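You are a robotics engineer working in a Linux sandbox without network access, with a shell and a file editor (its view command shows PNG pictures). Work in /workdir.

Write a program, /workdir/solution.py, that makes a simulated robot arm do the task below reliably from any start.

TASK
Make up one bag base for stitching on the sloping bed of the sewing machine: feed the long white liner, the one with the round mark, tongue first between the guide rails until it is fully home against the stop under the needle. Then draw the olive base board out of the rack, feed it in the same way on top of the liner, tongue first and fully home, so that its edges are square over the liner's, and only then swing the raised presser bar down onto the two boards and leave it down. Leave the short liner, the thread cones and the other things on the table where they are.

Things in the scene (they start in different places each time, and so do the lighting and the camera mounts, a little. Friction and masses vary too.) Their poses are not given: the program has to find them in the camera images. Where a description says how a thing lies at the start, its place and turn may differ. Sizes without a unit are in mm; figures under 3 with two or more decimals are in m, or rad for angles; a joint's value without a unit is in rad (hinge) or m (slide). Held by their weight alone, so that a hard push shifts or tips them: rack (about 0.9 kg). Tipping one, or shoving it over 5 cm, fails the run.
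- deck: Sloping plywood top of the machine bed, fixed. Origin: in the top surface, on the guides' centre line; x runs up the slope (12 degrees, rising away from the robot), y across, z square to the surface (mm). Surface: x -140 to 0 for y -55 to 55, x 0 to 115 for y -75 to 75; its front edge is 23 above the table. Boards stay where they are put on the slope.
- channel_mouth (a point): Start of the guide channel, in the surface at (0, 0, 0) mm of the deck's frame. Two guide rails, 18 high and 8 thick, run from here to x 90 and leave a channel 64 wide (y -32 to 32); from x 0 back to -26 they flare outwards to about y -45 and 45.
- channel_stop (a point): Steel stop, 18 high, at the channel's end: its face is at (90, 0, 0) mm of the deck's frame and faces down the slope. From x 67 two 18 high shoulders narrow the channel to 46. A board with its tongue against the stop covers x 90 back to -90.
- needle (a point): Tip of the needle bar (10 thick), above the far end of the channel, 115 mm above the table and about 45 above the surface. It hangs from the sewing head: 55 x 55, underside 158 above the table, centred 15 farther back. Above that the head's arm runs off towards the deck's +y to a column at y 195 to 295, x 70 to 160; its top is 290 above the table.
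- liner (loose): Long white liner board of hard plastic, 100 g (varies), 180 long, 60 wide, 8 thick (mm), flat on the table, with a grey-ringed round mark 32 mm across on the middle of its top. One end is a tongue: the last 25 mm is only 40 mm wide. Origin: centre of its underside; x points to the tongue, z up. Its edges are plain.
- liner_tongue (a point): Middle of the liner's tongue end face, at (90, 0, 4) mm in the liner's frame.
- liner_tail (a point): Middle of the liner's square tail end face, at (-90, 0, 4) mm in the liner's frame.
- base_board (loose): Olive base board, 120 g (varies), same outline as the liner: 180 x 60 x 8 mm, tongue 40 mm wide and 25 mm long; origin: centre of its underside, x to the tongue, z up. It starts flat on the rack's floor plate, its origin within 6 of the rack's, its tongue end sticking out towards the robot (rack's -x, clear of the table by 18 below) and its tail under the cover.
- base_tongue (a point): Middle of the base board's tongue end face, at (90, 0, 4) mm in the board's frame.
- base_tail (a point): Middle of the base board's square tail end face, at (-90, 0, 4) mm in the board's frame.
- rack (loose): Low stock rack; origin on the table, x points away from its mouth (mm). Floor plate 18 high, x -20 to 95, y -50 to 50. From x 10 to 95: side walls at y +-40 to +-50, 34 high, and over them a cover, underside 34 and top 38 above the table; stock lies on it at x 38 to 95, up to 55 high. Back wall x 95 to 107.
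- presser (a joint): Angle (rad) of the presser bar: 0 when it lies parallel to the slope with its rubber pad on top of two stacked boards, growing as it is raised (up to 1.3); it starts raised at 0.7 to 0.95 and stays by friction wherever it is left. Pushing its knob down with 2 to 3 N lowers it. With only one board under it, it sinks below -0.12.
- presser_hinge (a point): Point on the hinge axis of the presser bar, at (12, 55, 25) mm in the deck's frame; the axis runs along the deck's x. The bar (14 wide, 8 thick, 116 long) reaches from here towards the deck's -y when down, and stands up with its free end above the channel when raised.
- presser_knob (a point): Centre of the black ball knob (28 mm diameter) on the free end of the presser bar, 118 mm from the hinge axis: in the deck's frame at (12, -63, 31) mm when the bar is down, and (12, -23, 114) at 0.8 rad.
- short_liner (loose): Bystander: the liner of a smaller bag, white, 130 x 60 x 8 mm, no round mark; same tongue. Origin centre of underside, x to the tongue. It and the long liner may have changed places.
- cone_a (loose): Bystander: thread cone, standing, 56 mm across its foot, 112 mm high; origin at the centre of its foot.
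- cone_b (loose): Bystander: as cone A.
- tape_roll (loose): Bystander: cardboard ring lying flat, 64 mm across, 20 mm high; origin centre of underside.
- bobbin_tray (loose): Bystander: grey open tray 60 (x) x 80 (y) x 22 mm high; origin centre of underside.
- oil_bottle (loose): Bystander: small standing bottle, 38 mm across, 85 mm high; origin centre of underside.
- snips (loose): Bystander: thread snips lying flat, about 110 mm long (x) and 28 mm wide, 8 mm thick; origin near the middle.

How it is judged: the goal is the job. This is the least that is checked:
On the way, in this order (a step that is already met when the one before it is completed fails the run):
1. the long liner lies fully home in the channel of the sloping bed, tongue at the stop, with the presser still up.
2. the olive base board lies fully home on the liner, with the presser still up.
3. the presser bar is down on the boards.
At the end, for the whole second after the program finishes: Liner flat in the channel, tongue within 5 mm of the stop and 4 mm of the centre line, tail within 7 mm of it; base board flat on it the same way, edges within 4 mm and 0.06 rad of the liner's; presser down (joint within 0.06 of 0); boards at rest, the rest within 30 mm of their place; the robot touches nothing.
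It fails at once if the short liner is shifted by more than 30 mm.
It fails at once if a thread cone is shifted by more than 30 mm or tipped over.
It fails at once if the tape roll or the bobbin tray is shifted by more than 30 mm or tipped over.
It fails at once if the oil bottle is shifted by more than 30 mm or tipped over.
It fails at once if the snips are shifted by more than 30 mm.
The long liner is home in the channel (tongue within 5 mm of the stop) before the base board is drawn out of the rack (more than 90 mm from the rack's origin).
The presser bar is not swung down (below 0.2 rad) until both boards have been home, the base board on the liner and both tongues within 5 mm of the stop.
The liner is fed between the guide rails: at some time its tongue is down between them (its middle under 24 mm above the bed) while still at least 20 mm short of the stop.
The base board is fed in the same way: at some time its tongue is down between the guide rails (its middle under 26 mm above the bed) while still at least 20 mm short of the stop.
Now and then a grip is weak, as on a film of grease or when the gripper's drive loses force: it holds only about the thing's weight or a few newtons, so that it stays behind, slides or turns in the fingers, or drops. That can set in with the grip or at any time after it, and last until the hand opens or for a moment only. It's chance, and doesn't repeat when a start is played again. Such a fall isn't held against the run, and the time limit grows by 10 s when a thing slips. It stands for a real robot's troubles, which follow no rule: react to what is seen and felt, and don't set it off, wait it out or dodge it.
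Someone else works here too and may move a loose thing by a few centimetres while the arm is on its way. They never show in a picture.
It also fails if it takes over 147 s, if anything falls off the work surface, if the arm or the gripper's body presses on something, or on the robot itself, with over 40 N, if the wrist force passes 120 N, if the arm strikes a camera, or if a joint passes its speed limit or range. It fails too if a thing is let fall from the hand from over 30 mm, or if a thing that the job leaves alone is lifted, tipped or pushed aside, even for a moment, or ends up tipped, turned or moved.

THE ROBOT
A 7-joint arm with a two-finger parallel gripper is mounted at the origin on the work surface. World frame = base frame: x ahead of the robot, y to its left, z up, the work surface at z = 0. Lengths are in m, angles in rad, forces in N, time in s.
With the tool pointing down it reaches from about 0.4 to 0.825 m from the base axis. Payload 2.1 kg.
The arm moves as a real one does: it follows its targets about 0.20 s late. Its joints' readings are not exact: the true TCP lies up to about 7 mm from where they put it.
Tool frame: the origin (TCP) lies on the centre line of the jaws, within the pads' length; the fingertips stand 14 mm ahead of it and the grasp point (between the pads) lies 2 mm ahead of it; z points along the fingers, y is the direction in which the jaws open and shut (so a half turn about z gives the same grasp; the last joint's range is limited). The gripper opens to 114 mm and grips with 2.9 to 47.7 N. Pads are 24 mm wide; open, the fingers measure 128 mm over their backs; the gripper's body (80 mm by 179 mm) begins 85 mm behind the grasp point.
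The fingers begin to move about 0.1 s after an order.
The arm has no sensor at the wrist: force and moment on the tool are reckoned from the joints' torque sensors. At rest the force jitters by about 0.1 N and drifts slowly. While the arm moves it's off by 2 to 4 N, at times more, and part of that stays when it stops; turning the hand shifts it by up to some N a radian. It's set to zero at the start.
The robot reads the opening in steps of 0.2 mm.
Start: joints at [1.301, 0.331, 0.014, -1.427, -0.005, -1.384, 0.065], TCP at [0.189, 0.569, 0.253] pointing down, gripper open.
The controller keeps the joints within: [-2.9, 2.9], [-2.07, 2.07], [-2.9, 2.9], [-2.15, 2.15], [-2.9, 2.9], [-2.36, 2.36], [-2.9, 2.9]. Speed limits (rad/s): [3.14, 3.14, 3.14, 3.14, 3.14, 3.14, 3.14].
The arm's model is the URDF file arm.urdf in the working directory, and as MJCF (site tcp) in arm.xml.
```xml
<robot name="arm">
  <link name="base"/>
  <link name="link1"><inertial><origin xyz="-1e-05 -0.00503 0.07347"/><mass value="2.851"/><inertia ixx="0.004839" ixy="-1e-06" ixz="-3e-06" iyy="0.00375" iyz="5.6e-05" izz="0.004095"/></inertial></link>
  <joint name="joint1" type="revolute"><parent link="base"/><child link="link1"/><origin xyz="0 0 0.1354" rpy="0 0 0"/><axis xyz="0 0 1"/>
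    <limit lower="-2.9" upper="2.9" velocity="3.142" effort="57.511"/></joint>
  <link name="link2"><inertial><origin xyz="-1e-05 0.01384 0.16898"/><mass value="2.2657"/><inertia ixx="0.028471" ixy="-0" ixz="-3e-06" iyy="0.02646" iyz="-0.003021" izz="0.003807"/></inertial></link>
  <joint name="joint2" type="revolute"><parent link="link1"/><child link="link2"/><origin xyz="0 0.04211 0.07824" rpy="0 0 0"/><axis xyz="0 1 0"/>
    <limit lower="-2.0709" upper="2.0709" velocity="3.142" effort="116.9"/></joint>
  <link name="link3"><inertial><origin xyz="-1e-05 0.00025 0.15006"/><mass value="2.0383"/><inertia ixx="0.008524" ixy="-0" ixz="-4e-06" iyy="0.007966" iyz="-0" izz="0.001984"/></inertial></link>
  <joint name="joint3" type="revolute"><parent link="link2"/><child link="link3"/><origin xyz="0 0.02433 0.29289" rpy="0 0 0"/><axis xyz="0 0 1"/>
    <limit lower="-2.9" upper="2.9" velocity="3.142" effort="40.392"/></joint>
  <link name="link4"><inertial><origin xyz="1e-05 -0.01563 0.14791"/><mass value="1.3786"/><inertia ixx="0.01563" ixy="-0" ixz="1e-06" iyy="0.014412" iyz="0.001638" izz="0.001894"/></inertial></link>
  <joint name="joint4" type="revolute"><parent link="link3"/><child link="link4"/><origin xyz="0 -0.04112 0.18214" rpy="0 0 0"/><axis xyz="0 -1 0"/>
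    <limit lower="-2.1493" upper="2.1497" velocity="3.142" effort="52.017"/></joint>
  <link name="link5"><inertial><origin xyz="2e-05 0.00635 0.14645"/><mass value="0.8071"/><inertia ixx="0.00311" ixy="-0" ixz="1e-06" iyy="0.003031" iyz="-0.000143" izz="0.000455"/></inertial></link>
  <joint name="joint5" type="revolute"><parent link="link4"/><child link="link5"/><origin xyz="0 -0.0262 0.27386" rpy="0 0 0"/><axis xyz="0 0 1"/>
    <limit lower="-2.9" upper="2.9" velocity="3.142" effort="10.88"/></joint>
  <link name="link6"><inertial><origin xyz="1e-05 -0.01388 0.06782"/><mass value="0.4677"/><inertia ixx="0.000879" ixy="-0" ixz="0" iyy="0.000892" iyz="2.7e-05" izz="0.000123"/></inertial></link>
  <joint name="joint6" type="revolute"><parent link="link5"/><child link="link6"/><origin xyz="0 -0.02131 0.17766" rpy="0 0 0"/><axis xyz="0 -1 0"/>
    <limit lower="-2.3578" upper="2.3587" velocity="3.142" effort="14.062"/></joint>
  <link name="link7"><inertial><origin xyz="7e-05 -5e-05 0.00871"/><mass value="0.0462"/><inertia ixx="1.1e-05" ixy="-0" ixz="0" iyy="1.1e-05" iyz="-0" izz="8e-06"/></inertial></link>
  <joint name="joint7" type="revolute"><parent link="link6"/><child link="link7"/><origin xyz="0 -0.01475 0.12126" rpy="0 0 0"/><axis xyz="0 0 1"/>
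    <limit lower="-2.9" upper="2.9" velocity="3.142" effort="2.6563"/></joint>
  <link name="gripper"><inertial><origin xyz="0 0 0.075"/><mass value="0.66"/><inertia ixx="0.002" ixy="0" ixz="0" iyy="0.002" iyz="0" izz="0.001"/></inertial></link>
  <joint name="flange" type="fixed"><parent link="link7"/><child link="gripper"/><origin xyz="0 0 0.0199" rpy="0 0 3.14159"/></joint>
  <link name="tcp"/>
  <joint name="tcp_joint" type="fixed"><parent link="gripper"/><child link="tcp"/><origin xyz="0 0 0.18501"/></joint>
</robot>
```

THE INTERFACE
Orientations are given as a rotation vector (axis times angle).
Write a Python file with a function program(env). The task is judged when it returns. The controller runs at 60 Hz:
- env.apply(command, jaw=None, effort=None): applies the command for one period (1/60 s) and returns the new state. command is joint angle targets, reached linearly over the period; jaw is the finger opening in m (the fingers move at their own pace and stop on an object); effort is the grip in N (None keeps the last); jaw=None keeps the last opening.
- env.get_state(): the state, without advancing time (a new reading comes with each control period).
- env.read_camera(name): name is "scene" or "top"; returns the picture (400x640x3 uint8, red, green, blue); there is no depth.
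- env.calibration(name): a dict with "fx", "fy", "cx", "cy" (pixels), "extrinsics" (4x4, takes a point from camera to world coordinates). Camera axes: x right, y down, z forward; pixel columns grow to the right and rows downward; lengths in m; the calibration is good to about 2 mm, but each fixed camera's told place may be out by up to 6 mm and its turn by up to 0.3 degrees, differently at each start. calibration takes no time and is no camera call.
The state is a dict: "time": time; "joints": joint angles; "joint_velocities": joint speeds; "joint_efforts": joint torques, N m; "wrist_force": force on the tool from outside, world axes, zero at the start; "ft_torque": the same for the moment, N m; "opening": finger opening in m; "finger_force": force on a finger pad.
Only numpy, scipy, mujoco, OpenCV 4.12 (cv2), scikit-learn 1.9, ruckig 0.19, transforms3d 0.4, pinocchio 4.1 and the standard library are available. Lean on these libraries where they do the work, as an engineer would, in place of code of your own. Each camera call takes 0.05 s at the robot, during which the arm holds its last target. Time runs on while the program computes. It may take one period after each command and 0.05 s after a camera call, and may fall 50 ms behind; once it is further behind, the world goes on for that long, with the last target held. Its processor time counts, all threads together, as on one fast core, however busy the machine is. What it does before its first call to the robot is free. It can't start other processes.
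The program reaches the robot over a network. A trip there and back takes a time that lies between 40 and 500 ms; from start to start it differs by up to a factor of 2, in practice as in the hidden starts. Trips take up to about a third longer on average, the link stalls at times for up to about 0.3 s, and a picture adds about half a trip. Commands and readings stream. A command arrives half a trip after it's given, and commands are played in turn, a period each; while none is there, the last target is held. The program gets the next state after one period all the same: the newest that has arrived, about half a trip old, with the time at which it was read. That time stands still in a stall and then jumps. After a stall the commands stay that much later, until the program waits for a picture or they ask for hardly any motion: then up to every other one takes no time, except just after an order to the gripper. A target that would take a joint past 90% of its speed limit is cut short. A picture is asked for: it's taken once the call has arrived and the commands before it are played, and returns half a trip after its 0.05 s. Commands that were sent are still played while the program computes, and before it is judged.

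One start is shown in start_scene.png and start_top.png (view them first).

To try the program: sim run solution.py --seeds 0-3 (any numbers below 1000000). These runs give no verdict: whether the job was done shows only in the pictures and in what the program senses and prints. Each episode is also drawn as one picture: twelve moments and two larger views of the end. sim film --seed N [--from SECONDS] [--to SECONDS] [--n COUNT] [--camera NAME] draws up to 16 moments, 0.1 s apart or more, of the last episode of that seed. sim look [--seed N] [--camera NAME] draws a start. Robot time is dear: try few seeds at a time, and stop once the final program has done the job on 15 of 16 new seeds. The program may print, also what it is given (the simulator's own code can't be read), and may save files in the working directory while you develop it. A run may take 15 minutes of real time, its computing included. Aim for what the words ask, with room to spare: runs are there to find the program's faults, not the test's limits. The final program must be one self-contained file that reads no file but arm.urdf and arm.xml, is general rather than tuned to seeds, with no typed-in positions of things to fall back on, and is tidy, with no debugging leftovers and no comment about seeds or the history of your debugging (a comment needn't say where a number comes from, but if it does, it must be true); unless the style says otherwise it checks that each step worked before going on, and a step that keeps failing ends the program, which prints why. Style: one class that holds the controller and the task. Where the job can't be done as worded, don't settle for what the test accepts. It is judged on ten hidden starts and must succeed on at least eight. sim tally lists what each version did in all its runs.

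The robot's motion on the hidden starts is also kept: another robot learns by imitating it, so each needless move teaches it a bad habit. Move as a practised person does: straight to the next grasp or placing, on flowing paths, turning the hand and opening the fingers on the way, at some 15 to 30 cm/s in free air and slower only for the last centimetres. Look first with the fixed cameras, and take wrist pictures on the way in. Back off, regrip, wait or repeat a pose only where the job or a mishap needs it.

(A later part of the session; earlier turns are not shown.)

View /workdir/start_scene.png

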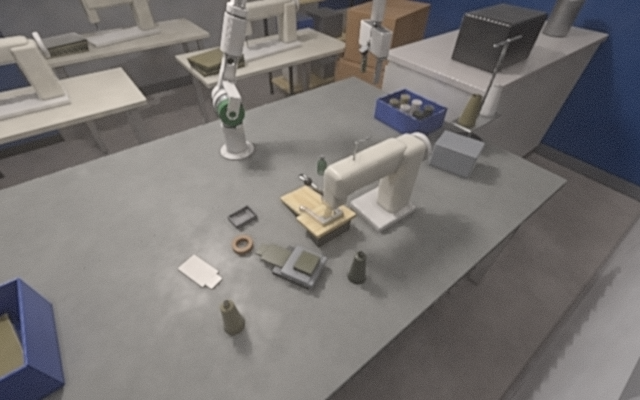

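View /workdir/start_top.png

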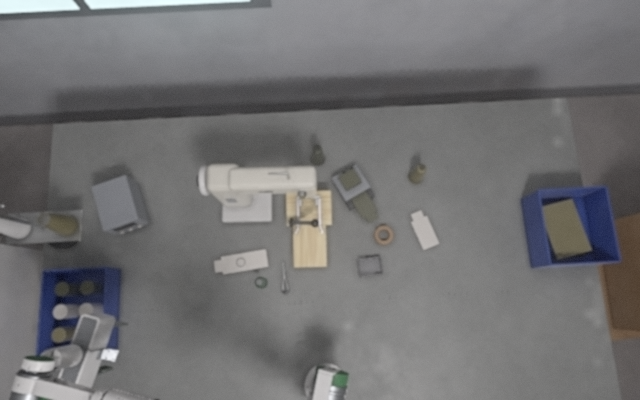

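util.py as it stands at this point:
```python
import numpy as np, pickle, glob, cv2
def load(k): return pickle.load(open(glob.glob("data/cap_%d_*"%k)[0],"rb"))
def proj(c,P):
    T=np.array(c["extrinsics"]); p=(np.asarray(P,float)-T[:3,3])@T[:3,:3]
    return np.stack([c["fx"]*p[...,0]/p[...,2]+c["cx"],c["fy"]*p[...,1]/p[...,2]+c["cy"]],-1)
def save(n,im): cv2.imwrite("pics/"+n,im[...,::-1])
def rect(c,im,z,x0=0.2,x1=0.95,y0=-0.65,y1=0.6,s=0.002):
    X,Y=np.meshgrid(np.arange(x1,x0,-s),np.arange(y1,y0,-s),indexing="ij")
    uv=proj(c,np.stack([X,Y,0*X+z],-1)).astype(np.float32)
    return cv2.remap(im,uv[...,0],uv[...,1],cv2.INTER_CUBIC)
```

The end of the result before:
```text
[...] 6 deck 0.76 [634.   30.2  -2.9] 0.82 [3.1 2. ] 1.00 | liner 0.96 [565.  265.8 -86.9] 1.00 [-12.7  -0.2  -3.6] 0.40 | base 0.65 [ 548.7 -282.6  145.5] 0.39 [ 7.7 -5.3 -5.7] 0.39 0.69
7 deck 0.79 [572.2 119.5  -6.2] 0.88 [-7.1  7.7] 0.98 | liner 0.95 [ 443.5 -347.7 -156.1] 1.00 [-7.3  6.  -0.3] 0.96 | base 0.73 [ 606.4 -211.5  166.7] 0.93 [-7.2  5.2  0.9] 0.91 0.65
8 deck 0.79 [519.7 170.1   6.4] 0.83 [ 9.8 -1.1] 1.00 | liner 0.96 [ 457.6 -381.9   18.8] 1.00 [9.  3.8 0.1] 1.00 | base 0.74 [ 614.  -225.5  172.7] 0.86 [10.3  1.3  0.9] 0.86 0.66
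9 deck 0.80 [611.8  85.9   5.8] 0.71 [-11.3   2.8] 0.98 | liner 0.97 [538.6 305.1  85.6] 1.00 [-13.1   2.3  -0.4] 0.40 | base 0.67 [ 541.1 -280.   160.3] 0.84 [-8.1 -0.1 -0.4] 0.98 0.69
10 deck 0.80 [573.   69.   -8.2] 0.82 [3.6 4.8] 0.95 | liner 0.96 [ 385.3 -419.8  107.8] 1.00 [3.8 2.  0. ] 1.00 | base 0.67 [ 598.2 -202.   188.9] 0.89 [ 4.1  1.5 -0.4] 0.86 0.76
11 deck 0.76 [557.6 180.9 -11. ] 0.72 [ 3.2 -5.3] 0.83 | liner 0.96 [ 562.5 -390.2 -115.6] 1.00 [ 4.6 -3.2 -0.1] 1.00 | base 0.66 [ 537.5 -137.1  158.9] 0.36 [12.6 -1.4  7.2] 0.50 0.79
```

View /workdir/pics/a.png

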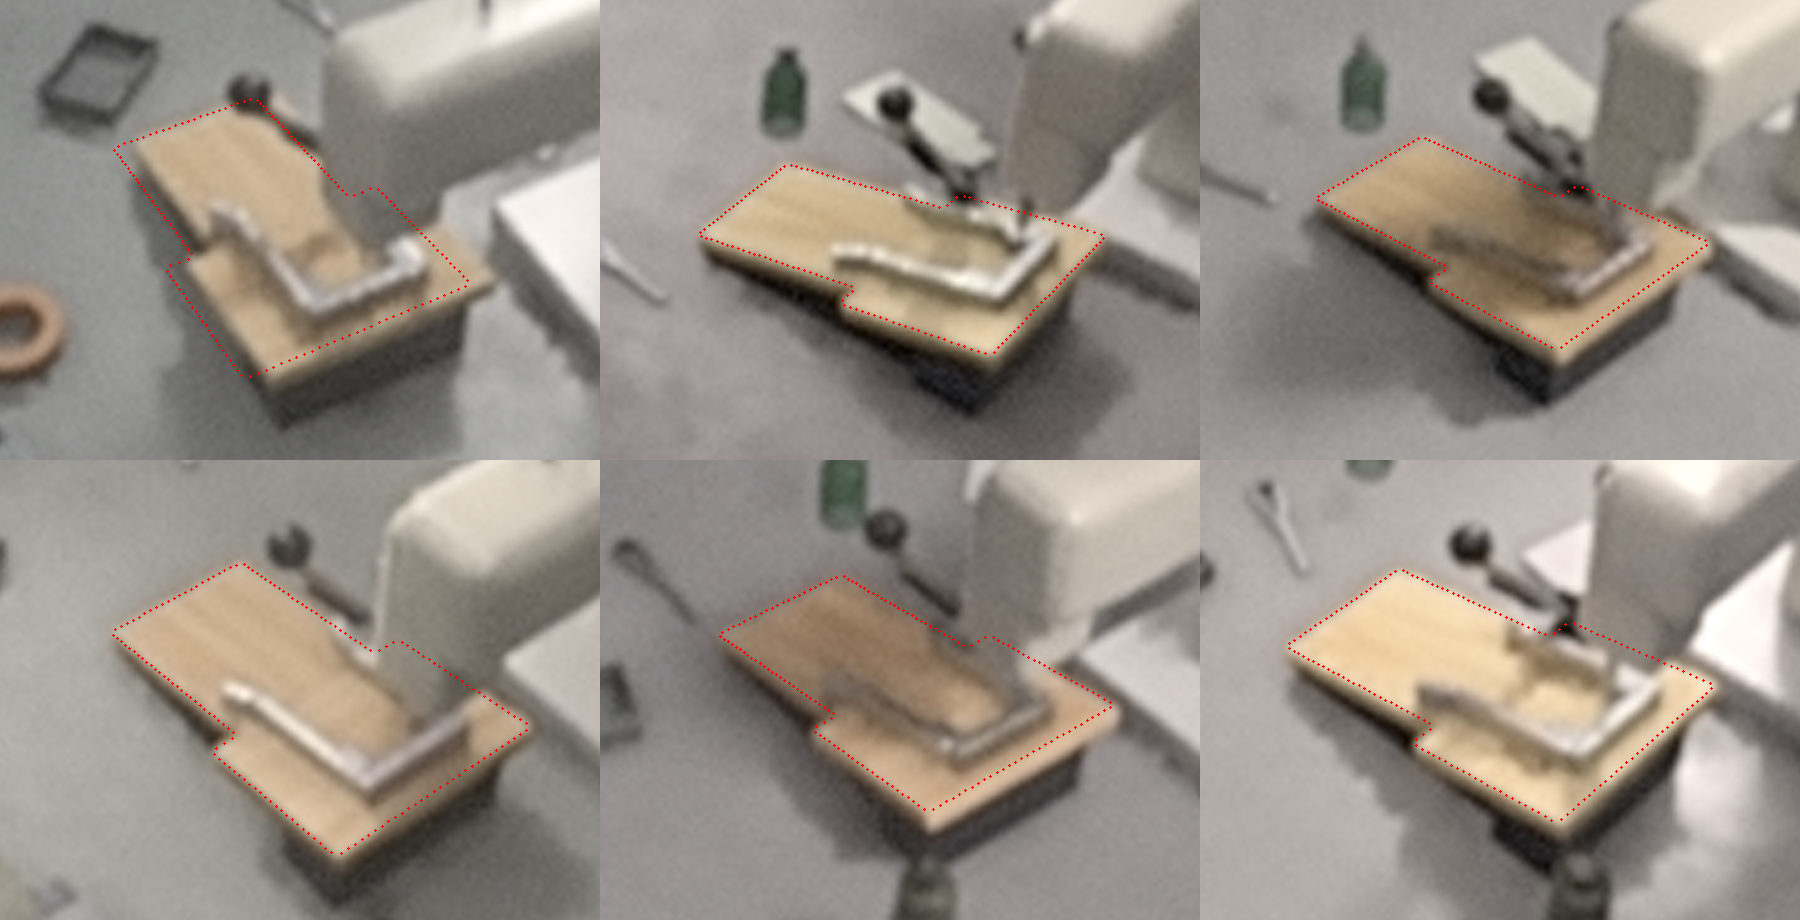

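```bash
cd /workdir; cat > solution.py <<'E'
"""Make up one bag base: feed the liner, feed the base board onto it, lower the presser.

Poses are 4x4 frames. The hand's frame has its origin between the fingertips, z towards the
wrist and y along the jaws; x points to the tongue of a held board, which keeps the bracket on
the gripper's back away from the machine.
"""
from itertools import product
from types import SimpleNamespace

import cv2
import mujoco
import numpy as np
from scipy.optimize import least_squares
from scipy.signal import fftconvolve
from scipy.spatial.transform import Rotation

RATE = 60

# Arm and hand
TIP = 0.014                      # fingertips ahead of the TCP
WRIST = 0.340                    # wrist centre behind the fingertips
SHOULDER = np.array([0, 0, 0.2136])
MIN_SPAN = 0.454                 # least shoulder-to-wrist distance inside the elbow's range
MAX_TWIST = 2.87
HALF_PAD = 0.012
FAST, BRISK, SLOW, CREEP = 0.28, 0.12, 0.05, 0.008
TURN_RATE, TILT_RATE = 1.7, 0.6
JAW_CLEAR, JAW_LOOSE, JAW_PUSH, JAW_PRESS = 0.086, 0.072, 0.038, 0.010
GRIP = 40.0
TRAVEL_Z = 0.125                 # over the cones and the bottle

# Boards, rack and machine
HALF_LENGTH, WIDTH, THICK = 0.090, 0.060, 0.008
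BOARD = [(-90, -30), (65, -30), (65, -20), (90, -20), (90, 20), (65, 20), (65, 30), (-90, 30)]
DECK = [(-140, -55), (0, -55), (0, -75), (115, -75), (115, 75), (0, 75), (0, 55), (-140, 55)]
SLOPE = np.radians(12)
DECK_Z = 0.023 + 0.140 * np.sin(SLOPE)
STOP_X = 0.090
HAND_LIMIT_X = -0.052            # further up the bed the gripper's body meets the raised knob
RACK_FLOOR = 0.018
HINGE = np.array([0.012, 0.055, 0.025])
KNOB_RADIUS = 0.014
TAIL_GRASP, RACK_GRASP = -0.064, 0.020

# Boxes as (low corner, high corner): the machine's in its level frame, the hand's in its own
HEAD = ((0.062, -0.034, 0.135), (0.138, 0.034, 0.295))
MACHINE_ARM = ((0.062, -0.034, 0.215), (0.145, 0.300, 0.295))
COLUMN = ((0.062, 0.190, 0.0), (0.165, 0.300, 0.295))
PRESSER = ((-0.030, -0.050, 0.0), (0.025, 0.070, 0.190))
HAND_BODY = ((-0.040, -0.090, 0.097), (0.040, 0.090, 0.200))
BRACKET = ((-0.075, -0.025, 0.085), (0.0, 0.025, 0.150))

ATTEMPTS = 4


def frame(x=0.0, y=0.0, z=0.0, yaw=0.0, pitch=0.0):
    """Frame turned by yaw about z, then with its x axis raised by pitch."""
    c, s, cp, sp = np.cos(yaw), np.sin(yaw), np.cos(pitch), np.sin(pitch)
    return np.array([[c * cp, -s, -c * sp, x], [s * cp, c, -s * sp, y], [sp, 0, cp, z], [0, 0, 0, 1]])


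def coords(pose):
    """The x, y, z, yaw and pitch of a frame."""
    return np.array([*pose[:3, 3], np.arctan2(pose[1, 0], pose[0, 0]), np.arcsin(pose[2, 0])])


def carry(pose, points):
    return np.asarray(points) @ pose[:3, :3].T + pose[:3, 3]


def corners(box):
    return np.array(list(product(*zip(*box))))


def outline(polygon_mm, spacing=0.005):
    """Points along an anticlockwise polygon, and their outward normals."""
    polygon = np.c_[np.array(polygon_mm) / 1000, np.zeros(len(polygon_mm))]
    points, normals = [], []
    for a, b in zip(polygon, np.roll(polygon, -1, axis=0)):
        length = np.linalg.norm(b - a)
        along = (b - a) / length
        for s in np.linspace(0.004, length - 0.004, max(1, int(length / spacing))):
            points.append(a + s * along)
            normals.append([along[1], -along[0], 0])
    return np.array(points), np.array(normals)


def sample(image, pixels):
    grid = pixels.reshape(len(pixels), -1, 2).astype(np.float32)
    values = cv2.remap(image, grid, None, cv2.INTER_CUBIC, borderMode=cv2.BORDER_REPLICATE)
    return values.reshape(pixels.shape[:-1] + image.shape[2:])


class BagBaseMaker:
    def __init__(self, env):
        self.model = mujoco.MjModel.from_xml_path("arm.xml")
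        self.data = mujoco.MjData(self.model)
        self.env = env
        self.cameras = {name: dict(env.calibration(name)) for name in ("top", "scene")}
        for camera in self.cameras.values():
            camera["extrinsics"] = np.array(camera["extrinsics"], float)
        self.state = env.get_state()
        self.joints = np.array(self.state["joints"], float)
        self.z_error = 0.0          # height by the joints minus true height
        self.touched_table = False
        self.pose = coords(self.hand_at(self.joints))
        self.deck = None
        shape = outline(BOARD)
        self.liner = SimpleNamespace(name="liner", channel="white", floor=0.0, shape=shape, pose=None)
        self.base = SimpleNamespace(name="base board", channel="olive", floor=THICK, shape=shape, pose=None)

    # ---------------------------------------------------------------- kinematics

    def hand_at(self, joints):
        self.data.qpos[:] = joints
        mujoco.mj_kinematics(self.model, self.data)
        hand = np.eye(4)
        hand[:3, :3] = self.data.site_xmat[0].reshape(3, 3) * [1, -1, -1]
        hand[:3, 3] = self.data.site_xpos[0] - TIP * hand[:3, 2] - [0, 0, self.z_error]
        return hand

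    def converge(self, joints, goal, locked):
        """Newton steps towards a hand frame with one joint held."""
        free = np.arange(7) != locked
        jacobian = np.zeros((6, 7))
        for _ in range(20):
            hand = self.hand_at(joints)
            error = np.r_[goal[:3, 3] - hand[:3, 3] + TIP * (goal[:3, 2] - hand[:3, 2]),
                          Rotation.from_matrix(goal[:3, :3] @ hand[:3, :3].T).as_rotvec()]
            if np.abs(error).max() < 2e-5:
                break
            mujoco.mj_comPos(self.model, self.data)
            mujoco.mj_jacSite(self.model, self.data, jacobian[:3], jacobian[3:], 0)
            step = np.linalg.solve(jacobian[:, free], error)
            joints[free] += step / max(1.0, np.abs(step).max() / 0.4)
        return joints

    @staticmethod
    def twist(pose):
        """About what the last joint reads at these coordinates with the elbow upright."""
        return np.arctan2(pose[1], pose[0]) - pose[3] + 0.07

    def solve(self, pose):
        """Joints for hand coordinates; the elbow swings out where the last joint runs short."""
        twist = self.twist(pose)
        joints = self.joints.copy()
        joints[2] = -np.sign(twist) * 1.1 * max(0.0, abs(twist) - 2.45) ** 2
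        joints[6] = twist + 0.5 * joints[2]
        joints = self.converge(joints, frame(*pose), locked=2)
        if abs(joints[6]) > MAX_TWIST:
            joints[6] = np.sign(joints[6]) * MAX_TWIST
            joints = self.converge(joints, frame(*pose), locked=6)
        return joints

    def unwound(self, hand):
        """Coordinates of a hand frame, with the yaw that suits the last joint's range."""
        pose = coords(hand)
        pose[3] += 2 * np.pi * np.floor((self.twist(pose) + 3.03) / (2 * np.pi))
        return pose

    def span(self, hand):
        return np.linalg.norm(carry(hand, [0, 0, WRIST + self.z_error]) - SHOULDER)

    def leaning(self, pivot, offset):
        """The hand at an offset from a pivot, leant forward about it as far as reach demands."""
        for lean in np.arange(0, 0.6, 0.004):
            hand = pivot @ frame(pitch=-lean) @ offset
            if self.span(hand) >= MIN_SPAN:
                return hand
        raise RuntimeError("the place is too close to the arm's base")

    # ---------------------------------------------------------------- motion

    def hold(self, seconds, jaw=None, effort=None, until=None):
        for _ in range(round(seconds * RATE)):
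            self.state = self.env.apply(self.joints, jaw=jaw, effort=effort)
            if until and until():
                return True
        return False

    def move(self, legs, jaw=None, effort=None, until=None, blend=0.35):
        """Flow through (hand frame or coordinates, speed) legs. True if `until` cut it short."""
        poses, times = [self.pose], [0.0]
        for goal, speed in legs:
            if goal.shape == (4, 4):
                goal = coords(goal)
                goal[3] += 2 * np.pi * np.round((poses[-1][3] - goal[3]) / (2 * np.pi))
            change = goal - poses[-1]
            turn = max(abs(change[3]), abs(self.twist(goal) - self.twist(poses[-1])))
            times.append(times[-1] + max(np.linalg.norm(change[:3]) / speed, turn / TURN_RATE,
                                         abs(change[4]) / TILT_RATE, 1e-3))
            poses.append(goal)
        window = np.hanning(round(blend * RATE) + 2)[1:-1, None]
        ticks = np.arange(2 - len(window), times[-1] * RATE + len(window)) / RATE
        path = np.column_stack([np.interp(ticks, times, column) for column in np.transpose(poses)])
        for pose in fftconvolve(path, window / window.sum(), mode="valid", axes=0):
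            self.pose, self.joints = pose, self.solve(pose)
            self.state = self.env.apply(self.joints, jaw=jaw, effort=effort)
            if until and until():
                return True
        return False

    def clearance(self, hand, grasp=None):
        """Distance from the machine to the hand and to a board held at `grasp`."""
        points = [corners(HAND_BODY), corners(BRACKET), [[0, -0.05, 0], [0, 0.05, 0], [0.04, 0, 0.1]]]
        if grasp is not None:
            points.append(self.liner.shape[0][::3] - [grasp, 0, 0])
        local = carry(np.linalg.inv(self.machine) @ hand, np.vstack(points))
        return min(np.linalg.norm(local - np.clip(local, *box), axis=1).min()
                   for box in (HEAD, MACHINE_ARM, COLUMN, PRESSER))

    def route(self, start, goal, grasp=None):
        """Legs between two raised hand frames, bowed away from the machine as far as needed."""
        a, b = coords(start), self.unwound(goal)
        a[3] += 2 * np.pi * np.round((self.pose[3] - a[3]) / (2 * np.pi))
        options = []
        for bow, lead in product((0, 0.03, 0.06, 0.10, 0.15), (0, 0.8, -0.8)):
            path = []
            for t in np.linspace(0, 1, 17):
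                pose = a + t * (b - a)
                pose[:3] -= 4 * t * (1 - t) * bow * self.machine[:3, 0]
                pose[3] += lead * t * (1 - t) * (b[3] - a[3])
                while 0 < t < 1 and self.span(frame(*pose)) < MIN_SPAN + 0.005:
                    pose[:3] += [*(0.002 * pose[:2] / np.linalg.norm(pose[:2])), 0.001]
                path.append(pose)
            gaps = [self.clearance(frame(*pose), grasp) for pose in path]
            options.append((min(gaps), path))
            if min(gaps) >= min(0.025, gaps[0] - 0.003, gaps[-1] - 0.003):
                break
        return [(pose, FAST) for pose in max(options, key=lambda option: option[0])[1]]

    def raised(self, hand):
        """The upright hand at travel height over a hand frame."""
        x, y, z, yaw, _ = coords(hand)
        return frame(x, y, max(z, TRAVEL_Z), yaw)

    def touching(self):
        return self.state["finger_force"] > 0.5

    def lost(self):
        return self.state["opening"] < WIDTH - 0.008

    # ---------------------------------------------------------------- vision

    def project(self, name, points):
        camera = self.cameras[name]
        local = (np.asarray(points) - camera["extrinsics"][:3, 3]) @ camera["extrinsics"][:3, :3]
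        return local[..., :2] / local[..., 2:] * [camera["fx"], camera["fy"]] + [camera["cx"], camera["cy"]]

    def hidden(self, name, joints):
        """Mask of the pixels that the robot at these joints and the machine cover."""
        mask = np.zeros((400, 640), np.uint8)
        hand = self.hand_at(joints)
        solids = [carry(hand, corners(box)) for box in (HAND_BODY, BRACKET)]
        for side in np.array([-1, 1]) * (self.state["opening"] / 2 + 0.004):
            solids.append(carry(hand, corners(((-0.014, side - 0.006, 0), (0.014, side + 0.006, 0.1)))))
        if self.deck is not None:
            solids += [carry(self.machine, corners(box)) for box in (HEAD, MACHINE_ARM, COLUMN)]
        for solid in solids:
            cv2.fillConvexPoly(mask, cv2.convexHull(np.rint(self.project(name, solid)).astype(np.int32)), 1)
        links = self.data.xpos[1:]
        bones = [(a, b, 0.045) for a, b in zip(links, [*links[1:], self.data.xpos[-1]])]
        for body in (4, 6):
            axis = self.data.xmat[body].reshape(3, 3)[:, 1]
            bones.append((self.data.xpos[body], self.data.xpos[body] + 0.09 * axis, 0.05))
        camera = self.cameras[name]
        for a, b, radius in bones:
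            depth = ((a + b) / 2 - camera["extrinsics"][:3, 3]) @ camera["extrinsics"][:3, 2]
            ends = np.rint(self.project(name, [a, b])).astype(int).tolist()
            cv2.line(mask, *ends, 1, round(2 * radius * camera["fx"] / depth))
        return mask.astype(np.float32)

    def look(self, name):
        """A picture, balanced on the table's grey and split into the colour channels used."""
        image = cv2.GaussianBlur(self.env.read_camera(name).astype(np.float32), (0, 0), 0.6)
        self.state = self.env.get_state()
        image *= 120 / np.median(image[130:330:4, 160:480:4].reshape(-1, 3), axis=0)
        red, green, blue = cv2.split(image)
        yellow = (red + green) / 2 - blue
        return SimpleNamespace(name=name, white=blue / 3, yellow=yellow, olive=yellow - 1.5 * (red - green),
                               rgb=image, hidden=self.hidden(name, self.state["joints"]))

    def silhouette(self, name, shape, pose, top, bottom):
        """Outline of a slab as seen: at `bottom` where its side faces the camera, else at `top`."""
        points, normals = shape
        eye = carry(np.linalg.inv(pose), self.cameras[name]["extrinsics"][:3, 3])
        facing = np.sum((eye - points) * normals, axis=1) > 0
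        return points + np.outer(np.where(facing, bottom, top), [0, 0, 1]), normals

    def search(self, view, channel, shape, plane, extent, yaws, cell=0.004):
        """Best match of an outline to the edges in a plane: (score, x, y, yaw) in that plane."""
        points, normals = shape[0][::2], shape[1][::2]
        rim = int(np.linalg.norm(points, axis=1).max() / cell) + 2
        xs, ys = (np.arange(-half - rim * cell, half + (rim + 0.5) * cell, cell) for half in extent)
        pixels = self.project(view.name, carry(plane, np.stack([*np.meshgrid(xs, ys), np.zeros((len(ys), len(xs)))], -1)))
        gy, gx = np.gradient(cv2.GaussianBlur(sample(getattr(view, channel), pixels), (0, 0), 0.7))
        weight = (sample(view.hidden, pixels) < 0.5) / np.sqrt(gx ** 2 + gy ** 2 + 2.0)
        gx, gy = gx * weight, gy * weight
        rows, columns = len(ys) - 2 * rim, len(xs) - 2 * rim
        best = (-np.inf,)
        for yaw in yaws:
            turn = frame(yaw=yaw)
            cells = np.rint(carry(turn, points)[:, :2] / cell).astype(int) + rim
            total = np.zeros((rows, columns), np.float32)
            for normal in np.unique(normals, axis=0):
                nx, ny, _ = carry(turn, normal).tolist()
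                response = nx * gx + ny * gy
                for i, j in cells[(normals == normal).all(axis=1)]:
                    total -= response[j:j + rows, i:i + columns]
            j, i = np.unravel_index(total.argmax(), total.shape)
            best = max(best, (total[j, i] / len(points), xs[i + rim], ys[j + rim], yaw))
        return best

    def fit(self, view, channel, shape, place, guess):
        """Refine the parameters of `place` until the outline lies on the picture's edges.

        Returns them with the share of the visible outline that found its edge."""
        points, normals = shape
        image, guess = getattr(view, channel), np.array(guess, float)
        for reach in (3.5, 2.5):
            pose = place(guess)
            pixels = self.project(view.name, carry(pose, points))
            along = self.project(view.name, carry(pose, points + 0.001 * np.cross([0, 0, 1], normals))) - pixels
            out = along[:, ::-1] * [-1, 1] / np.linalg.norm(along, axis=1, keepdims=True)
            offsets = np.arange(-reach, reach + 0.01, 0.125)
            lines = pixels[:, None] + offsets[:, None] * out[:, None]
            drop = sample(image, lines - out[:, None]) - sample(image, lines + out[:, None])
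            peak, contrast = drop.argmax(axis=1), drop.max(axis=1)
            visible = sample(view.hidden, pixels) < 0.5
            good = visible & (peak > 0) & (peak < len(offsets) - 1) & (contrast > 2.0)
            if good.sum() < 12:
                return guess, 0.0
            edges, start = pixels + offsets[peak, None] * out, guess

            def misfit(parameters):
                gaps = self.project(view.name, carry(place(parameters), points[good])) - edges[good]
                return np.r_[np.sum(gaps * out[good], axis=1), 10 * (parameters - start)]

            result = least_squares(misfit, guess, loss="cauchy", f_scale=0.5, x_scale="jac", ftol=1e-4)
            guess = result.x
        return guess, np.sum(np.abs(result.fun[:good.sum()]) < 0.9) / visible.sum()

    def board_shape(self, board, name, pose, from_x=-np.inf):
        """The olive board's sides show in its colour channel; the liner's shaded sides hardly do."""
        keep = board.shape[0][:, 0] > from_x
        bottom = 0.002 if board is self.base else THICK
        return self.silhouette(name, (board.shape[0][keep], board.shape[1][keep]), pose, THICK, bottom)

    def find(self, view, board, plane, extent, yaws, from_x=-np.inf):
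        """A board lying on a plane, within `extent` of its origin: (pose, quality)."""
        shape = self.board_shape(board, view.name, plane, from_x)
        _, *guess = self.search(view, board.channel, shape, plane @ frame(z=THICK), extent, yaws)

        def place(p):
            return plane @ frame(p[0], p[1], 0, p[2])

        shape = self.board_shape(board, view.name, place(guess), from_x)
        found, quality = self.fit(view, board.channel, shape, place, guess)
        return place(found), quality

    def find_deck(self, view, centre, extent, yaws):
        shape = outline(DECK)
        plane = frame(*centre, DECK_Z) if len(yaws) > 1 else frame(*centre, DECK_Z, yaws[0], SLOPE)
        _, x, y, yaw = self.search(view, "yellow", shape, plane, extent, yaws if len(yaws) > 1 else [0])
        guess = [*carry(plane, [x, y, 0])[:2], yaw if len(yaws) > 1 else yaws[0]]

        def place(p):
            return frame(p[0], p[1], DECK_Z, p[2], SLOPE)

        shape = self.silhouette(view.name, shape, place(guess), 0, -0.006)
        found, quality = self.fit(view, "yellow", shape, place, guess)
        if quality < 0.45:
            raise RuntimeError(f"the {view.name} camera does not show the machine's bed")
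        return found

    @property
    def machine(self):
        """Level frame on the table under the deck's origin."""
        x, y, _, yaw, _ = coords(self.deck)
        return frame(x, y, 0, yaw)

    def shift_world(self, shift):
        """Move everything known from the cameras, so that it agrees with the arm."""
        poses = [camera["extrinsics"] for camera in self.cameras.values()]
        for pose in poses + [self.deck, self.liner.pose, self.base.pose]:
            pose[:3, 3] += shift

    def survey(self):
        """Find the bed in both cameras, bring the two into agreement, and find both boards."""
        top, scene = self.look("top"), self.look("scene")
        by_top = self.find_deck(top, (0.6, 0), (0.22, 0.45), np.arange(-0.6, 0.61, 0.06))
        self.deck = frame(*by_top[:2], DECK_Z, by_top[2], SLOPE)
        scene.hidden = self.hidden("scene", self.joints)
        by_scene = self.find_deck(scene, by_top[:2], (0.028, 0.028), by_top[2:])
        x, y, yaw = (by_top + by_scene) / 2
        self.deck = frame(x, y, DECK_Z, yaw, SLOPE)
        for view, seen in ((top, by_top), (scene, by_scene)):
            self.cameras[view.name]["extrinsics"][:2, 3] += [x, y] - seen[:2]
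            view.hidden = self.hidden(view.name, self.joints)
        self.liner.pose, quality = self.find(top, self.liner, frame(0.52), (0.28, 0.62), np.arange(-np.pi, np.pi, 0.09))
        print("deck", by_top.round(4), by_scene.round(4), "liner", coords(self.liner.pose).round(4), quality)
        self.base.pose, quality = self.find(top, self.base, frame(0.62, y - 0.42, RACK_FLOOR), (0.2, 0.28),
                                            np.pi + np.arange(-0.9, 0.91, 0.09), from_x=0)
        print("base", coords(self.base.pose).round(4), quality)

    def best_camera(self, pose, points, joints):
        shares = {name: np.mean(sample(self.hidden(name, joints), self.project(name, carry(pose, points))) < 0.5)
                  for name in ("scene", "top")}
        print("shares", shares)
        return max(shares, key=shares.get)

    # ---------------------------------------------------------------- task

    def on_deck(self, view, board):
        """A board's coordinates in the deck's frame."""
        plane = self.deck @ frame(-0.03, 0, board.floor)
        pose, quality = self.find(view, board, plane, (0.045, 0.012), [-0.05, 0, 0.05])
        seen = coords(np.linalg.inv(self.deck) @ pose)
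        print("on deck", board.name, view.name, seen.round(4), quality)
        return seen

    def pick(self, board, grasp, leave, from_x=-np.inf):
        start = leave[-1][0] if leave else frame(*self.pose)
        self.move(leave + self.route(start, self.raised(board.pose @ frame(grasp))), jaw=JAW_CLEAR, blend=0.45)
        points = board.shape[0][board.shape[0][:, 0] > from_x]
        view = self.look(self.best_camera(board.pose, points, self.joints))
        pose, quality = self.find(view, board, board.pose, (0.06, 0.06), np.arange(-0.54, 0.55, 0.09), from_x)
        print("relook", view.name, coords(np.linalg.inv(board.pose) @ pose).round(4), quality)
        board.pose = pose
        if board is self.base:
            self.on_deck(view, self.liner)
        hand = board.pose @ frame(grasp)
        legs = [(hand @ frame(z=0.07), FAST), (hand @ frame(z=0.02), BRISK * 1.5)]
        if self.touched_table:
            self.move(legs + [(hand @ frame(z=0.0015), SLOW)])
        else:
            legs += [(hand @ frame(z=0.006), SLOW), (hand @ frame(z=-0.014), CREEP)]
            self.move(legs, until=self.touching)
            height = self.hand_at(self.state["joints"])[2, 3]
            print("touch", height)
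            self.z_error += height
            self.pose[2] -= height
            self.touched_table = True
            self.move([(hand @ frame(z=0.001), SLOW)], blend=0.1)
        self.hold(2.0, jaw=0.0, effort=GRIP,
                  until=lambda: self.lost() or (self.state["finger_force"] > 20 and self.state["opening"] < WIDTH + 0.003))
        print("grip", self.state["opening"], self.state["finger_force"])
        return hand

    def feeding(self, board, grasp, tongue_x, height):
        """The hand that holds a board's tongue at this place over the channel."""
        return self.leaning(self.deck @ frame(tongue_x, 0, board.floor + height), frame(grasp - HALF_LENGTH, 0, 0.001))

    def feed(self, board, grasp, lift):
        over = self.leaning(self.deck @ frame(-0.03, 0, 0.08, pitch=-SLOPE), frame(grasp - HALF_LENGTH))
        legs = lift + self.route(lift[-1][0], over, grasp) + [(self.feeding(board, grasp, -0.018, 0.026), BRISK * 1.5)]
        if self.move(legs, until=self.lost, blend=0.45):
            raise RuntimeError("dropped")
        self.hold(0.3)
        view = self.look("scene")
        hand = self.hand_at(self.state["joints"])
        nominal = hand @ frame(-grasp, 0, -0.001)
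        shape = self.board_shape(board, "scene", nominal)
        _, x, y, _ = self.search(view, board.channel, shape, nominal @ frame(z=THICK), (0.04, 0.02), [0])
        found, quality = self.fit(view, board.channel, shape,
                                  lambda p: hand @ frame(0, p[1], 0.003, 0, p[2]) @ frame(p[0] - grasp, 0, -0.004), [x, y, 0])
        print("in hand", found.round(4), quality)
        if board is self.liner:
            self.shift_world(-found[1] * hand[:3, 1])
        grasp -= found[0]
        end = min(STOP_X + 0.003, HAND_LIMIT_X + HALF_LENGTH - grasp) if grasp > -0.04 else STOP_X + 0.003
        legs = [(self.feeding(board, grasp, -0.012, 0.018), BRISK), (self.feeding(board, grasp, -0.004, 0.003), SLOW)]
        legs += [(self.feeding(board, grasp, x, 0.002), 0.08) for x in np.linspace(0, end - 0.010, 6)]
        legs.append((self.feeding(board, grasp, end, 0.0005), 0.025))
        self.move(legs)
        self.hold(0.15)
        self.hold(0.25, jaw=JAW_LOOSE)
        return end

    def push_home(self, board, tail_x):
        def pushing(x):
            return self.leaning(self.deck @ frame(x, 0, board.floor + THICK), frame(-HALF_PAD, 0, -0.0065))

        here = coords(np.linalg.inv(self.deck) @ frame(*self.pose))[0] + HALF_PAD
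        self.move([(pushing(x), 0.16) for x in np.linspace(here - 0.015, tail_x - 0.014, 6)])
        self.hold(0.2, jaw=JAW_PUSH)
        home = STOP_X - 2 * HALF_LENGTH
        legs = [(pushing(x), 0.07) for x in np.linspace(tail_x - 0.010, home - 0.007, 6)]
        legs.append((pushing(home + 0.018), CREEP))
        hit = self.move(legs, until=lambda: self.state["finger_force"] > 2.5)
        print("pushed", hit, coords(np.linalg.inv(pushing(home)) @ self.hand_at(self.state["joints"])).round(4))
        return [(pushing(home - 0.012), BRISK), (pushing(home - 0.012) @ frame(z=0.03), FAST)]

    def knob(self, angle):
        """Centre of the presser's knob in the deck's frame."""
        return HINGE + carry(frame(yaw=-np.pi / 2, pitch=angle), [0.118, 0, 0.006])

    def presser_angle(self, view):
        angles = np.arange(-0.2, 1.3, 0.01)
        centres = carry(self.deck, [self.knob(angle) for angle in angles])
        camera = self.cameras[view.name]["extrinsics"]
        ring = np.array([np.cos(t) * camera[:3, 0] + np.sin(t) * camera[:3, 1] for t in np.arange(12) * np.pi / 6])
        brightness = np.log(view.rgb.mean(axis=2) + 10)
        inside, outside = (sample(brightness, self.project(view.name, centres[:, None] + r * ring))
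                           for r in (0.6 * KNOB_RADIUS, 1.4 * KNOB_RADIUS))
        score = np.sort(outside - inside, axis=1)[:, 1:8].mean(axis=1)
        print("presser", angles[score.argmax()], score.max())
        return angles[score.argmax()]

    def lower_presser(self, leave):
        def pressing(angle, above=0.0):
            return self.deck @ frame(*(self.knob(angle) + [0, 0.006 * angle, KNOB_RADIUS + above]))

        ready = pressing(0.95, 0.012)
        self.move(leave + [(ready @ frame(-0.06), FAST), (ready, FAST)], jaw=JAW_PRESS)
        view = self.look("scene")
        self.on_deck(view, self.base)
        angle = self.presser_angle(view)
        legs = [(pressing(a), 0.09) for a in np.linspace(0.95, 0.1, 12)] + [(pressing(0, -0.002), 0.03)]
        self.move(legs)
        self.hold(0.3)
        self.move([(pressing(0, 0.04), BRISK), (pressing(0, 0.07) @ frame(-0.07), FAST)])
        self.hold(0.2)
        view = self.look("scene")
        self.presser_angle(view)
        self.on_deck(view, self.base)

    def run(self):
        self.survey()
        hand = self.pick(self.liner, TAIL_GRASP, [])
        self.feed(self.liner, TAIL_GRASP, [(hand @ frame(z=0.015), BRISK), (self.raised(hand), FAST)])
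        here = frame(*self.pose)
        leave = [(here @ frame(z=0.02), BRISK), (self.raised(here @ frame(-0.03)), FAST)]
        hand = self.pick(self.base, RACK_GRASP, leave, from_x=0)
        lift = []
        for out, pitch, speed in ((0.002, 0.05, SLOW), (0.04, 0.07, BRISK), (0.10, 0.10, BRISK)):
            lift.append((self.base.pose @ frame(out - HALF_LENGTH, 0, 0.001, 0, pitch) @ frame(HALF_LENGTH + RACK_GRASP, 0, 0.0015), speed))
        lift.append((self.raised(lift[-1][0] @ frame(0.015)), FAST))
        end = self.feed(self.base, RACK_GRASP, lift)
        self.lower_presser(self.push_home(self.base, end - 2 * HALF_LENGTH))


def program(env):
    try:
        BagBaseMaker(env).run()
    except RuntimeError as reason:
        print("Stopped:", reason)
E
cat > off.py <<'E'
from util import *
import solution as S, time, sys
class E:
    def __init__(s,d): s.d=d
    def calibration(s,n): return s.d[n+"_cal"]
    def get_state(s): return s.d["state"]
    def read_camera(s,n): return s.d[n][0]
ims=[]
for k in range(12):
    d=load(k); m=S.BagBaseMaker(E(d)); t=time.process_time(); m.survey(); print(k,time.process_time()-t)
    for n in("top","scene"):
        v=m.look(n); m.presser_angle(v)
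        p,q=m.find(v,m.base,m.base.pose,(.03,.03),np.arange(-.36,.4,.09),0); print("   ",S.coords(np.linalg.inv(m.base.pose)@p).round(4),q)
    if k in(0,1,3,6,7,11):
        o=cv2.resize(d["scene"][0],None,fx=4,fy=4,interpolation=cv2.INTER_CUBIC)
        for u in m.project("scene",S.carry(m.deck,S.outline(S.DECK)[0])): cv2.circle(o,tuple((u*4+2).astype(int)),1,(255,0,0),-1)
        cs,_=cv2.findContours(cv2.resize(v.hidden.astype(np.uint8),None,fx=4,fy=4),1,1); cv2.drawContours(o,cs,-1,(0,0,255))
        u=(m.project("scene",m.deck[:3,3])*4).astype(int); ims.append(o[u[1]-300:u[1]+160,u[0]-200:u[0]+400])
save("a.png",np.vstack([np.hstack(ims[:3]),np.hstack(ims[3:])]))
E
python3 off.py
```

View /workdir/pics/a.png

```text
deck [ 0.573   0.0036 -0.1966] [ 0.5637  0.0044 -0.1985] liner [ 0.5712  0.2638  0.     -1.5465  0.    ] 1.0
base [ 0.574  -0.2613  0.018   3.0969  0.    ] 0.7045454545454546
0 0.16689567900000002
presser 0.7900000000000009 0.56141466
    [-0.0003  0.0004  0.     -0.0116  0.    ] 0.7272727272727273
presser 0.7900000000000009 0.65944415
    [ 0.002   0.0038  0.     -0.0354  0.    ] 0.9545454545454546
deck [0.5501 0.2348 0.1816] [0.5628 0.2175 0.1785] liner [ 0.5184 -0.2868  0.     -1.8442  0.    ] 1.0
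base [ 0.6259 -0.104   0.018  -3.0884  0.    ] 0.8636363636363636
1 0.1662298889999998
presser 0.910000000000001 0.50538296
    [ 0.0002 -0.0001  0.      0.0054  0.    ] 0.8636363636363636
presser 0.9400000000000011 0.73352325
    [ 0.0031 -0.0051  0.     -0.0071  0.    ] 0.7727272727272727
deck [ 0.6193  0.1403 -0.1535] [ 0.615   0.1417 -0.171 ] liner [0.5402 0.3595 0.     2.5596 0.    ] 1.0
base [ 0.5748 -0.2543  0.018   2.5491  0.    ] 0.7727272727272727
2 0.239792279
presser 0.850000000000001 0.665291
    [-0.0002  0.0001  0.     -0.0118  0.    ] 0.75
presser 0.840000000000001 0.6278686
    [ 0.004  -0.0016  0.     -0.0563  0.    ] 0.9318181818181818
deck [0.5598 0.1924 0.0334] [0.5638 0.1942 0.0349] liner [ 0.473  -0.4543  0.      1.5511  0.    ] 1.0
base [ 0.5563 -0.2791  0.018   3.0712  0.    ] 0.9318181818181818
3 0.1701699999999997
presser 0.860000000000001 0.38307163
    [-0.0009  0.0002  0.     -0.0066  0.    ] 0.8409090909090909
presser 0.860000000000001 0.7780165
    [ 0.0041 -0.0032  0.     -0.0093  0.    ] 0.8181818181818182
deck [ 0.6189  0.2159 -0.1689] [ 0.6144  0.212  -0.1626] liner [ 0.4438 -0.2943  0.     -2.9433  0.    ] 1.0
base [ 0.594  -0.1206  0.018   2.7904  0.    ] 0.7272727272727273
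4 0.2387761180000001
presser 0.890000000000001 0.65567
    [ 0.0003  0.0003  0.     -0.0016  0.    ] 0.7045454545454546
presser 0.930000000000001 0.6208195
    [-0.001  -0.0001  0.     -0.0173  0.    ] 0.7272727272727273
deck [ 0.6161  0.0186 -0.0891] [ 0.6178  0.0149 -0.0875] liner [0.5445 0.3235 0.     3.021  0.    ] 1.0
base [ 0.5338 -0.1871  0.018   2.6948  0.    ] 0.8181818181818182
5 0.2374348869999996
presser 0.890000000000001 0.7025445
    [-0.0002 -0.      0.      0.0102  0.    ] 0.8409090909090909
presser 0.910000000000001 0.87860286
    [-0.0012  0.0023  0.     -0.0316  0.    ] 0.8409090909090909
deck [ 0.6343  0.0303 -0.0491] [ 0.6403  0.0296 -0.0421] liner [ 0.5681  0.2654  0.     -1.5154  0.    ] 1.0
base [ 0.647  -0.2092  0.018   3.0844  0.    ] 0.75
6 0.2405952440000001
presser 0.920000000000001 0.52803344
    [ 0.0004 -0.0001  0.      0.0091  0.    ] 0.8409090909090909
presser 0.9400000000000011 0.5151723
    [ 0.002  -0.0033  0.     -0.0048  0.    ] 0.3409090909090909
deck [ 0.5726  0.1197 -0.1071] [ 0.5728  0.1245 -0.1141] liner [ 0.4436 -0.3454  0.     -2.7222  0.    ] 1.0
base [ 0.6087 -0.2099  0.018   2.9048  0.    ] 0.8181818181818182
7 0.2486578180000003
presser 0.920000000000001 0.5394121
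    [-0.0001 -0.0002  0.      0.001   0.    ] 0.8409090909090909
presser 0.920000000000001 0.39583525
    [0.0097 0.0006 0.     0.0198 0.    ] 0.75
deck [0.5196 0.1706 0.1158] [0.5309 0.165  0.1145] liner [ 0.4632 -0.3846  0.      0.3289  0.    ] 1.0
base [ 0.6211 -0.2275  0.018   3.0419  0.    ] 0.8181818181818182
8 0.24353207699999935
presser 0.890000000000001 0.5517996
    [ 0.      0.0002  0.     -0.0044  0.    ] 0.7954545454545454
presser 0.910000000000001 0.25075078
    [ 0.0024 -0.0065  0.     -0.0147  0.    ] 0.7954545454545454
deck [0.6124 0.0862 0.1048] [0.6033 0.0858 0.1106] liner [0.534  0.3049 0.     1.4946 0.    ] 1.0
base [ 0.5376 -0.2787  0.018   2.857   0.    ] 0.7727272727272727
9 0.16861026800000012
presser 0.870000000000001 0.6970735
    [-0.0007  0.0013  0.     -0.0553  0.    ] 0.6590909090909091
presser 0.870000000000001 0.7868509
    [-0.     -0.0002  0.     -0.0475  0.    ] 0.7954545454545454
deck [ 0.5734  0.0696 -0.1402] [ 0.5782  0.0723 -0.1435] liner [ 0.3877 -0.4184  0.      1.8821  0.    ] 1.0
base [ 0.6005 -0.2023  0.018  -3.0259  0.    ] 0.6363636363636364
10 0.14541952999999985
presser 0.890000000000001 0.56410795
    [-0.0002 -0.0001  0.      0.0042  0.    ] 0.6818181818181818
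presser 0.890000000000001 0.53730303
    [-0.0004 -0.0036  0.      0.0492  0.    ] 0.6590909090909091
deck [ 0.5582  0.1822 -0.1899] [ 0.5625  0.173  -0.1667] liner [ 0.5646 -0.3948  0.     -2.016   0.    ] 1.0
base [ 0.6223 -0.0856  0.018   2.8983  0.    ] 0.6818181818181818
11 0.15065172300000018
presser 0.7400000000000009 0.5754816
    [-0.0003  0.0006  0.     -0.0186  0.    ] 0.7045454545454546
presser 0.7800000000000009 0.6496372
    [ 0.0004 -0.004   0.      0.0165  0.    ] 0.9318181818181818
```

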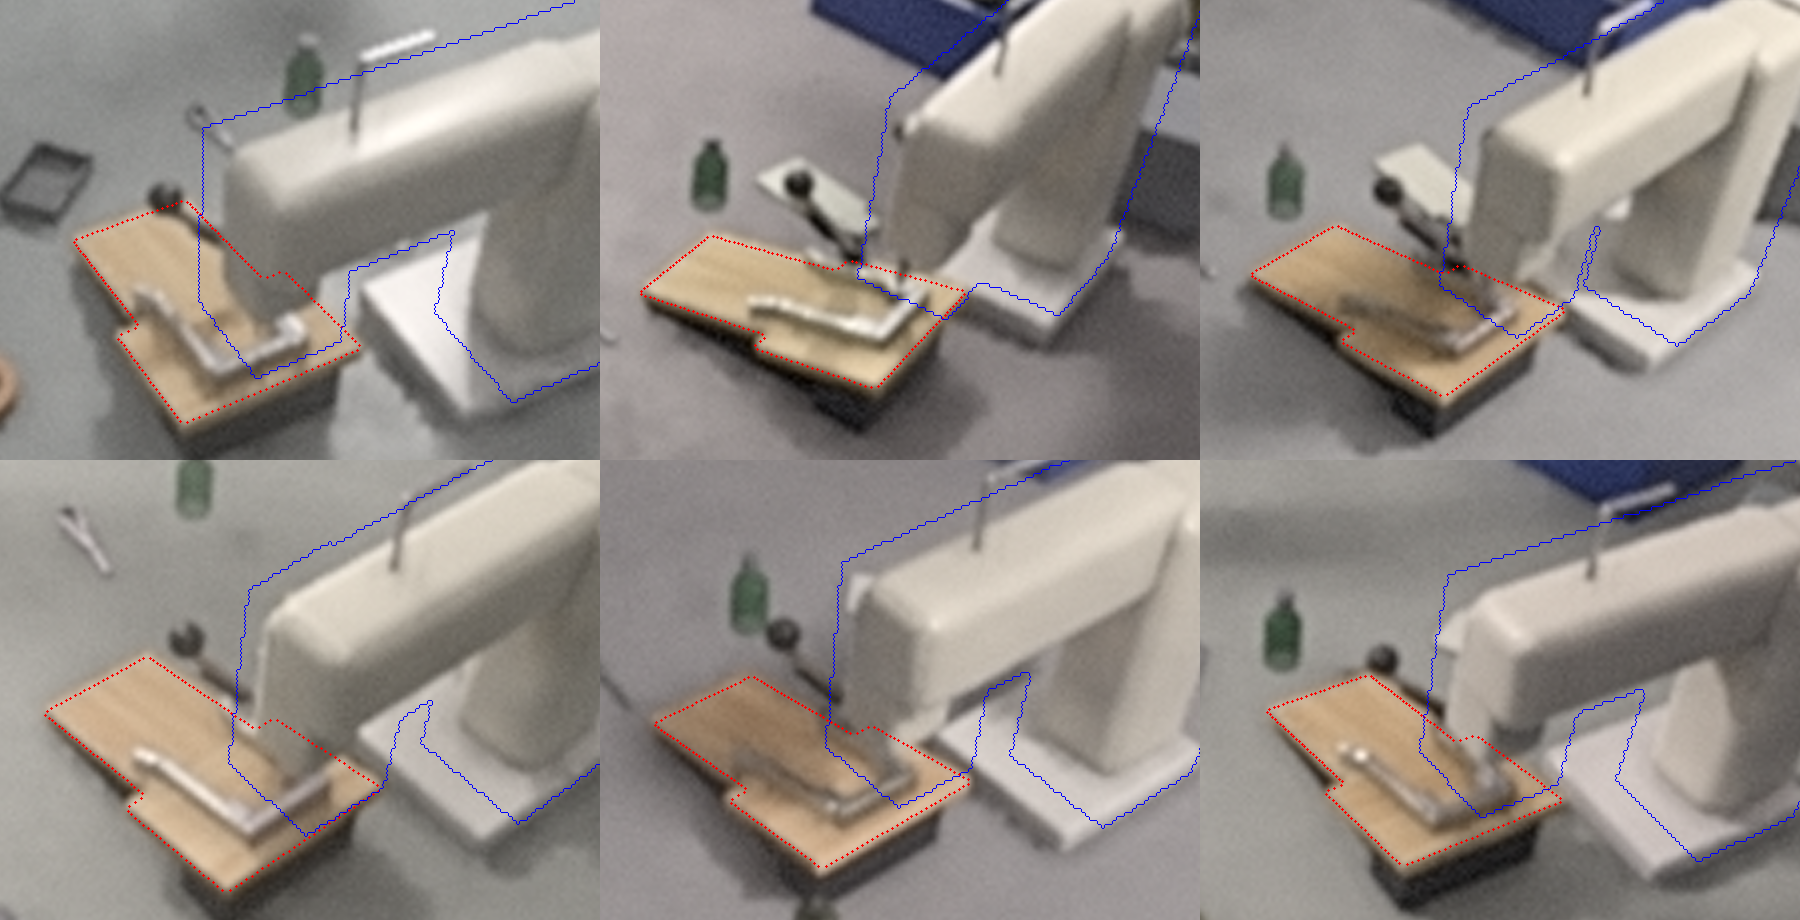

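```bash
cd /workdir; mkdir -p runs; cat > mkdev.sh <<'E'
#!/bin/bash
# dev.py = solution.py + recording wrapper
cat solution.py > dev.py
cat >> dev.py <<'P'


import pickle, time as _t
class _Rec:
    def __init__(s,env): s.e=env; s.log=[]; s.pics=[]; s.m=None; s.jaw=None; s.eff=None
    def calibration(s,n): return s.e.calibration(n)
    def get_state(s): return s.e.get_state()
    def read_camera(s,n):
        im=s.e.read_camera(n); st=s.e.get_state()
        s.pics.append(dict(name=n,im=im,state=st,z=s.m.z_error,deck=None if s.m.deck is None else s.m.deck.copy(),cams=pickle.loads(pickle.dumps(s.m.cameras))))
        print("  [%.1f s pic %d %s]"%(st["time"],len(s.pics)-1,n)); return im
    def apply(s,q,jaw=None,effort=None):
        s.eff=effort or s.eff
        if WEAK: effort=WEAK(s,jaw) or s.eff
        st=s.e.apply(q,jaw=jaw,effort=effort); s.log.append((s.m.pose.copy(),q.copy(),st,jaw)); return st
WEAK=None
def program(env):
    r=_Rec(env); r.m=BagBaseMaker(r)
    try: r.m.run()
    except RuntimeError as e: print("Stopped:",e)
    finally:
        pickle.dump((r.log,r.pics),open("runs/r%d.pkl"%(_t.time()*10%1e7),"wb"))
P
[ -n "$1" ] && cat $1 >> dev.py; true
E
chmod +x mkdev.sh; ./mkdev.sh; sim run dev.py --seeds 0; ls runs
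```

```text
seed 0: ran (39.52 s, 0.24 s of it while the program computed)
  peaks (forces smoothed over 0.04 s; joint_speed as a share of its limit): {'wrist_N': 61.91, 'joint_speed': 0.96}
  printed:
      [0.6 s pic 0 top]
      [1.4 s pic 1 scene]
    deck [ 0.573   0.0036 -0.1966] [ 0.5636  0.0042 -0.1956] liner [ 0.5711  0.2637  0.     -1.5466  0.    ] 1.0
    base [ 0.5739 -0.2615  0.018   3.1063  0.    ] 0.7272727272727273
    shares {'scene': np.float64(0.09782608695652174), 'top': np.float64(0.8043478260869565)}
      [4.7 s pic 2 top]
    relook top [ 0.0006 -0.0001  0.      0.0007  0.    ] 1.0
    touch 0.0016001008359390403
    grip 0.05967 39.633123709994926
      [12.0 s pic 3 scene]
    in hand [-0.0032  0.0133 -0.0364] 0.819672131147541
    shares {'scene': np.float64(0.9318181818181818), 'top': np.float64(0.0)}
      [18.3 s pic 4 scene]
    relook scene [ 0.0018  0.0014  0.     -0.0021  0.    ] 0.6341463414634146
    on deck liner scene [-0.0026 -0.0037  0.     -0.0342 -0.    ] 0.6842105263157895
    grip 0.05967 39.701734433060665
      [25.5 s pic 5 scene]
    in hand [-0.0187 -0.0088  0.026 ] 0.5166666666666667
    pushed True [-0.0199 -0.0003 -0.0011  0.0015 -0.056 ]
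      [33.4 s pic 6 scene]
    on deck base board scene [-0.023  0.012  0.008 -0.05  -0.   ] 0.0
    presser 1.0900000000000012 0.42956766
      [37.9 s pic 7 scene]
    presser 1.1700000000000013 0.59146184
    on deck base board scene [-0.031  0.012  0.008 -0.05  -0.   ] 0.0
seed 0 drawn, picture: /workdir/pics/film_14_0.png
1 run
r2233249.pkl
```

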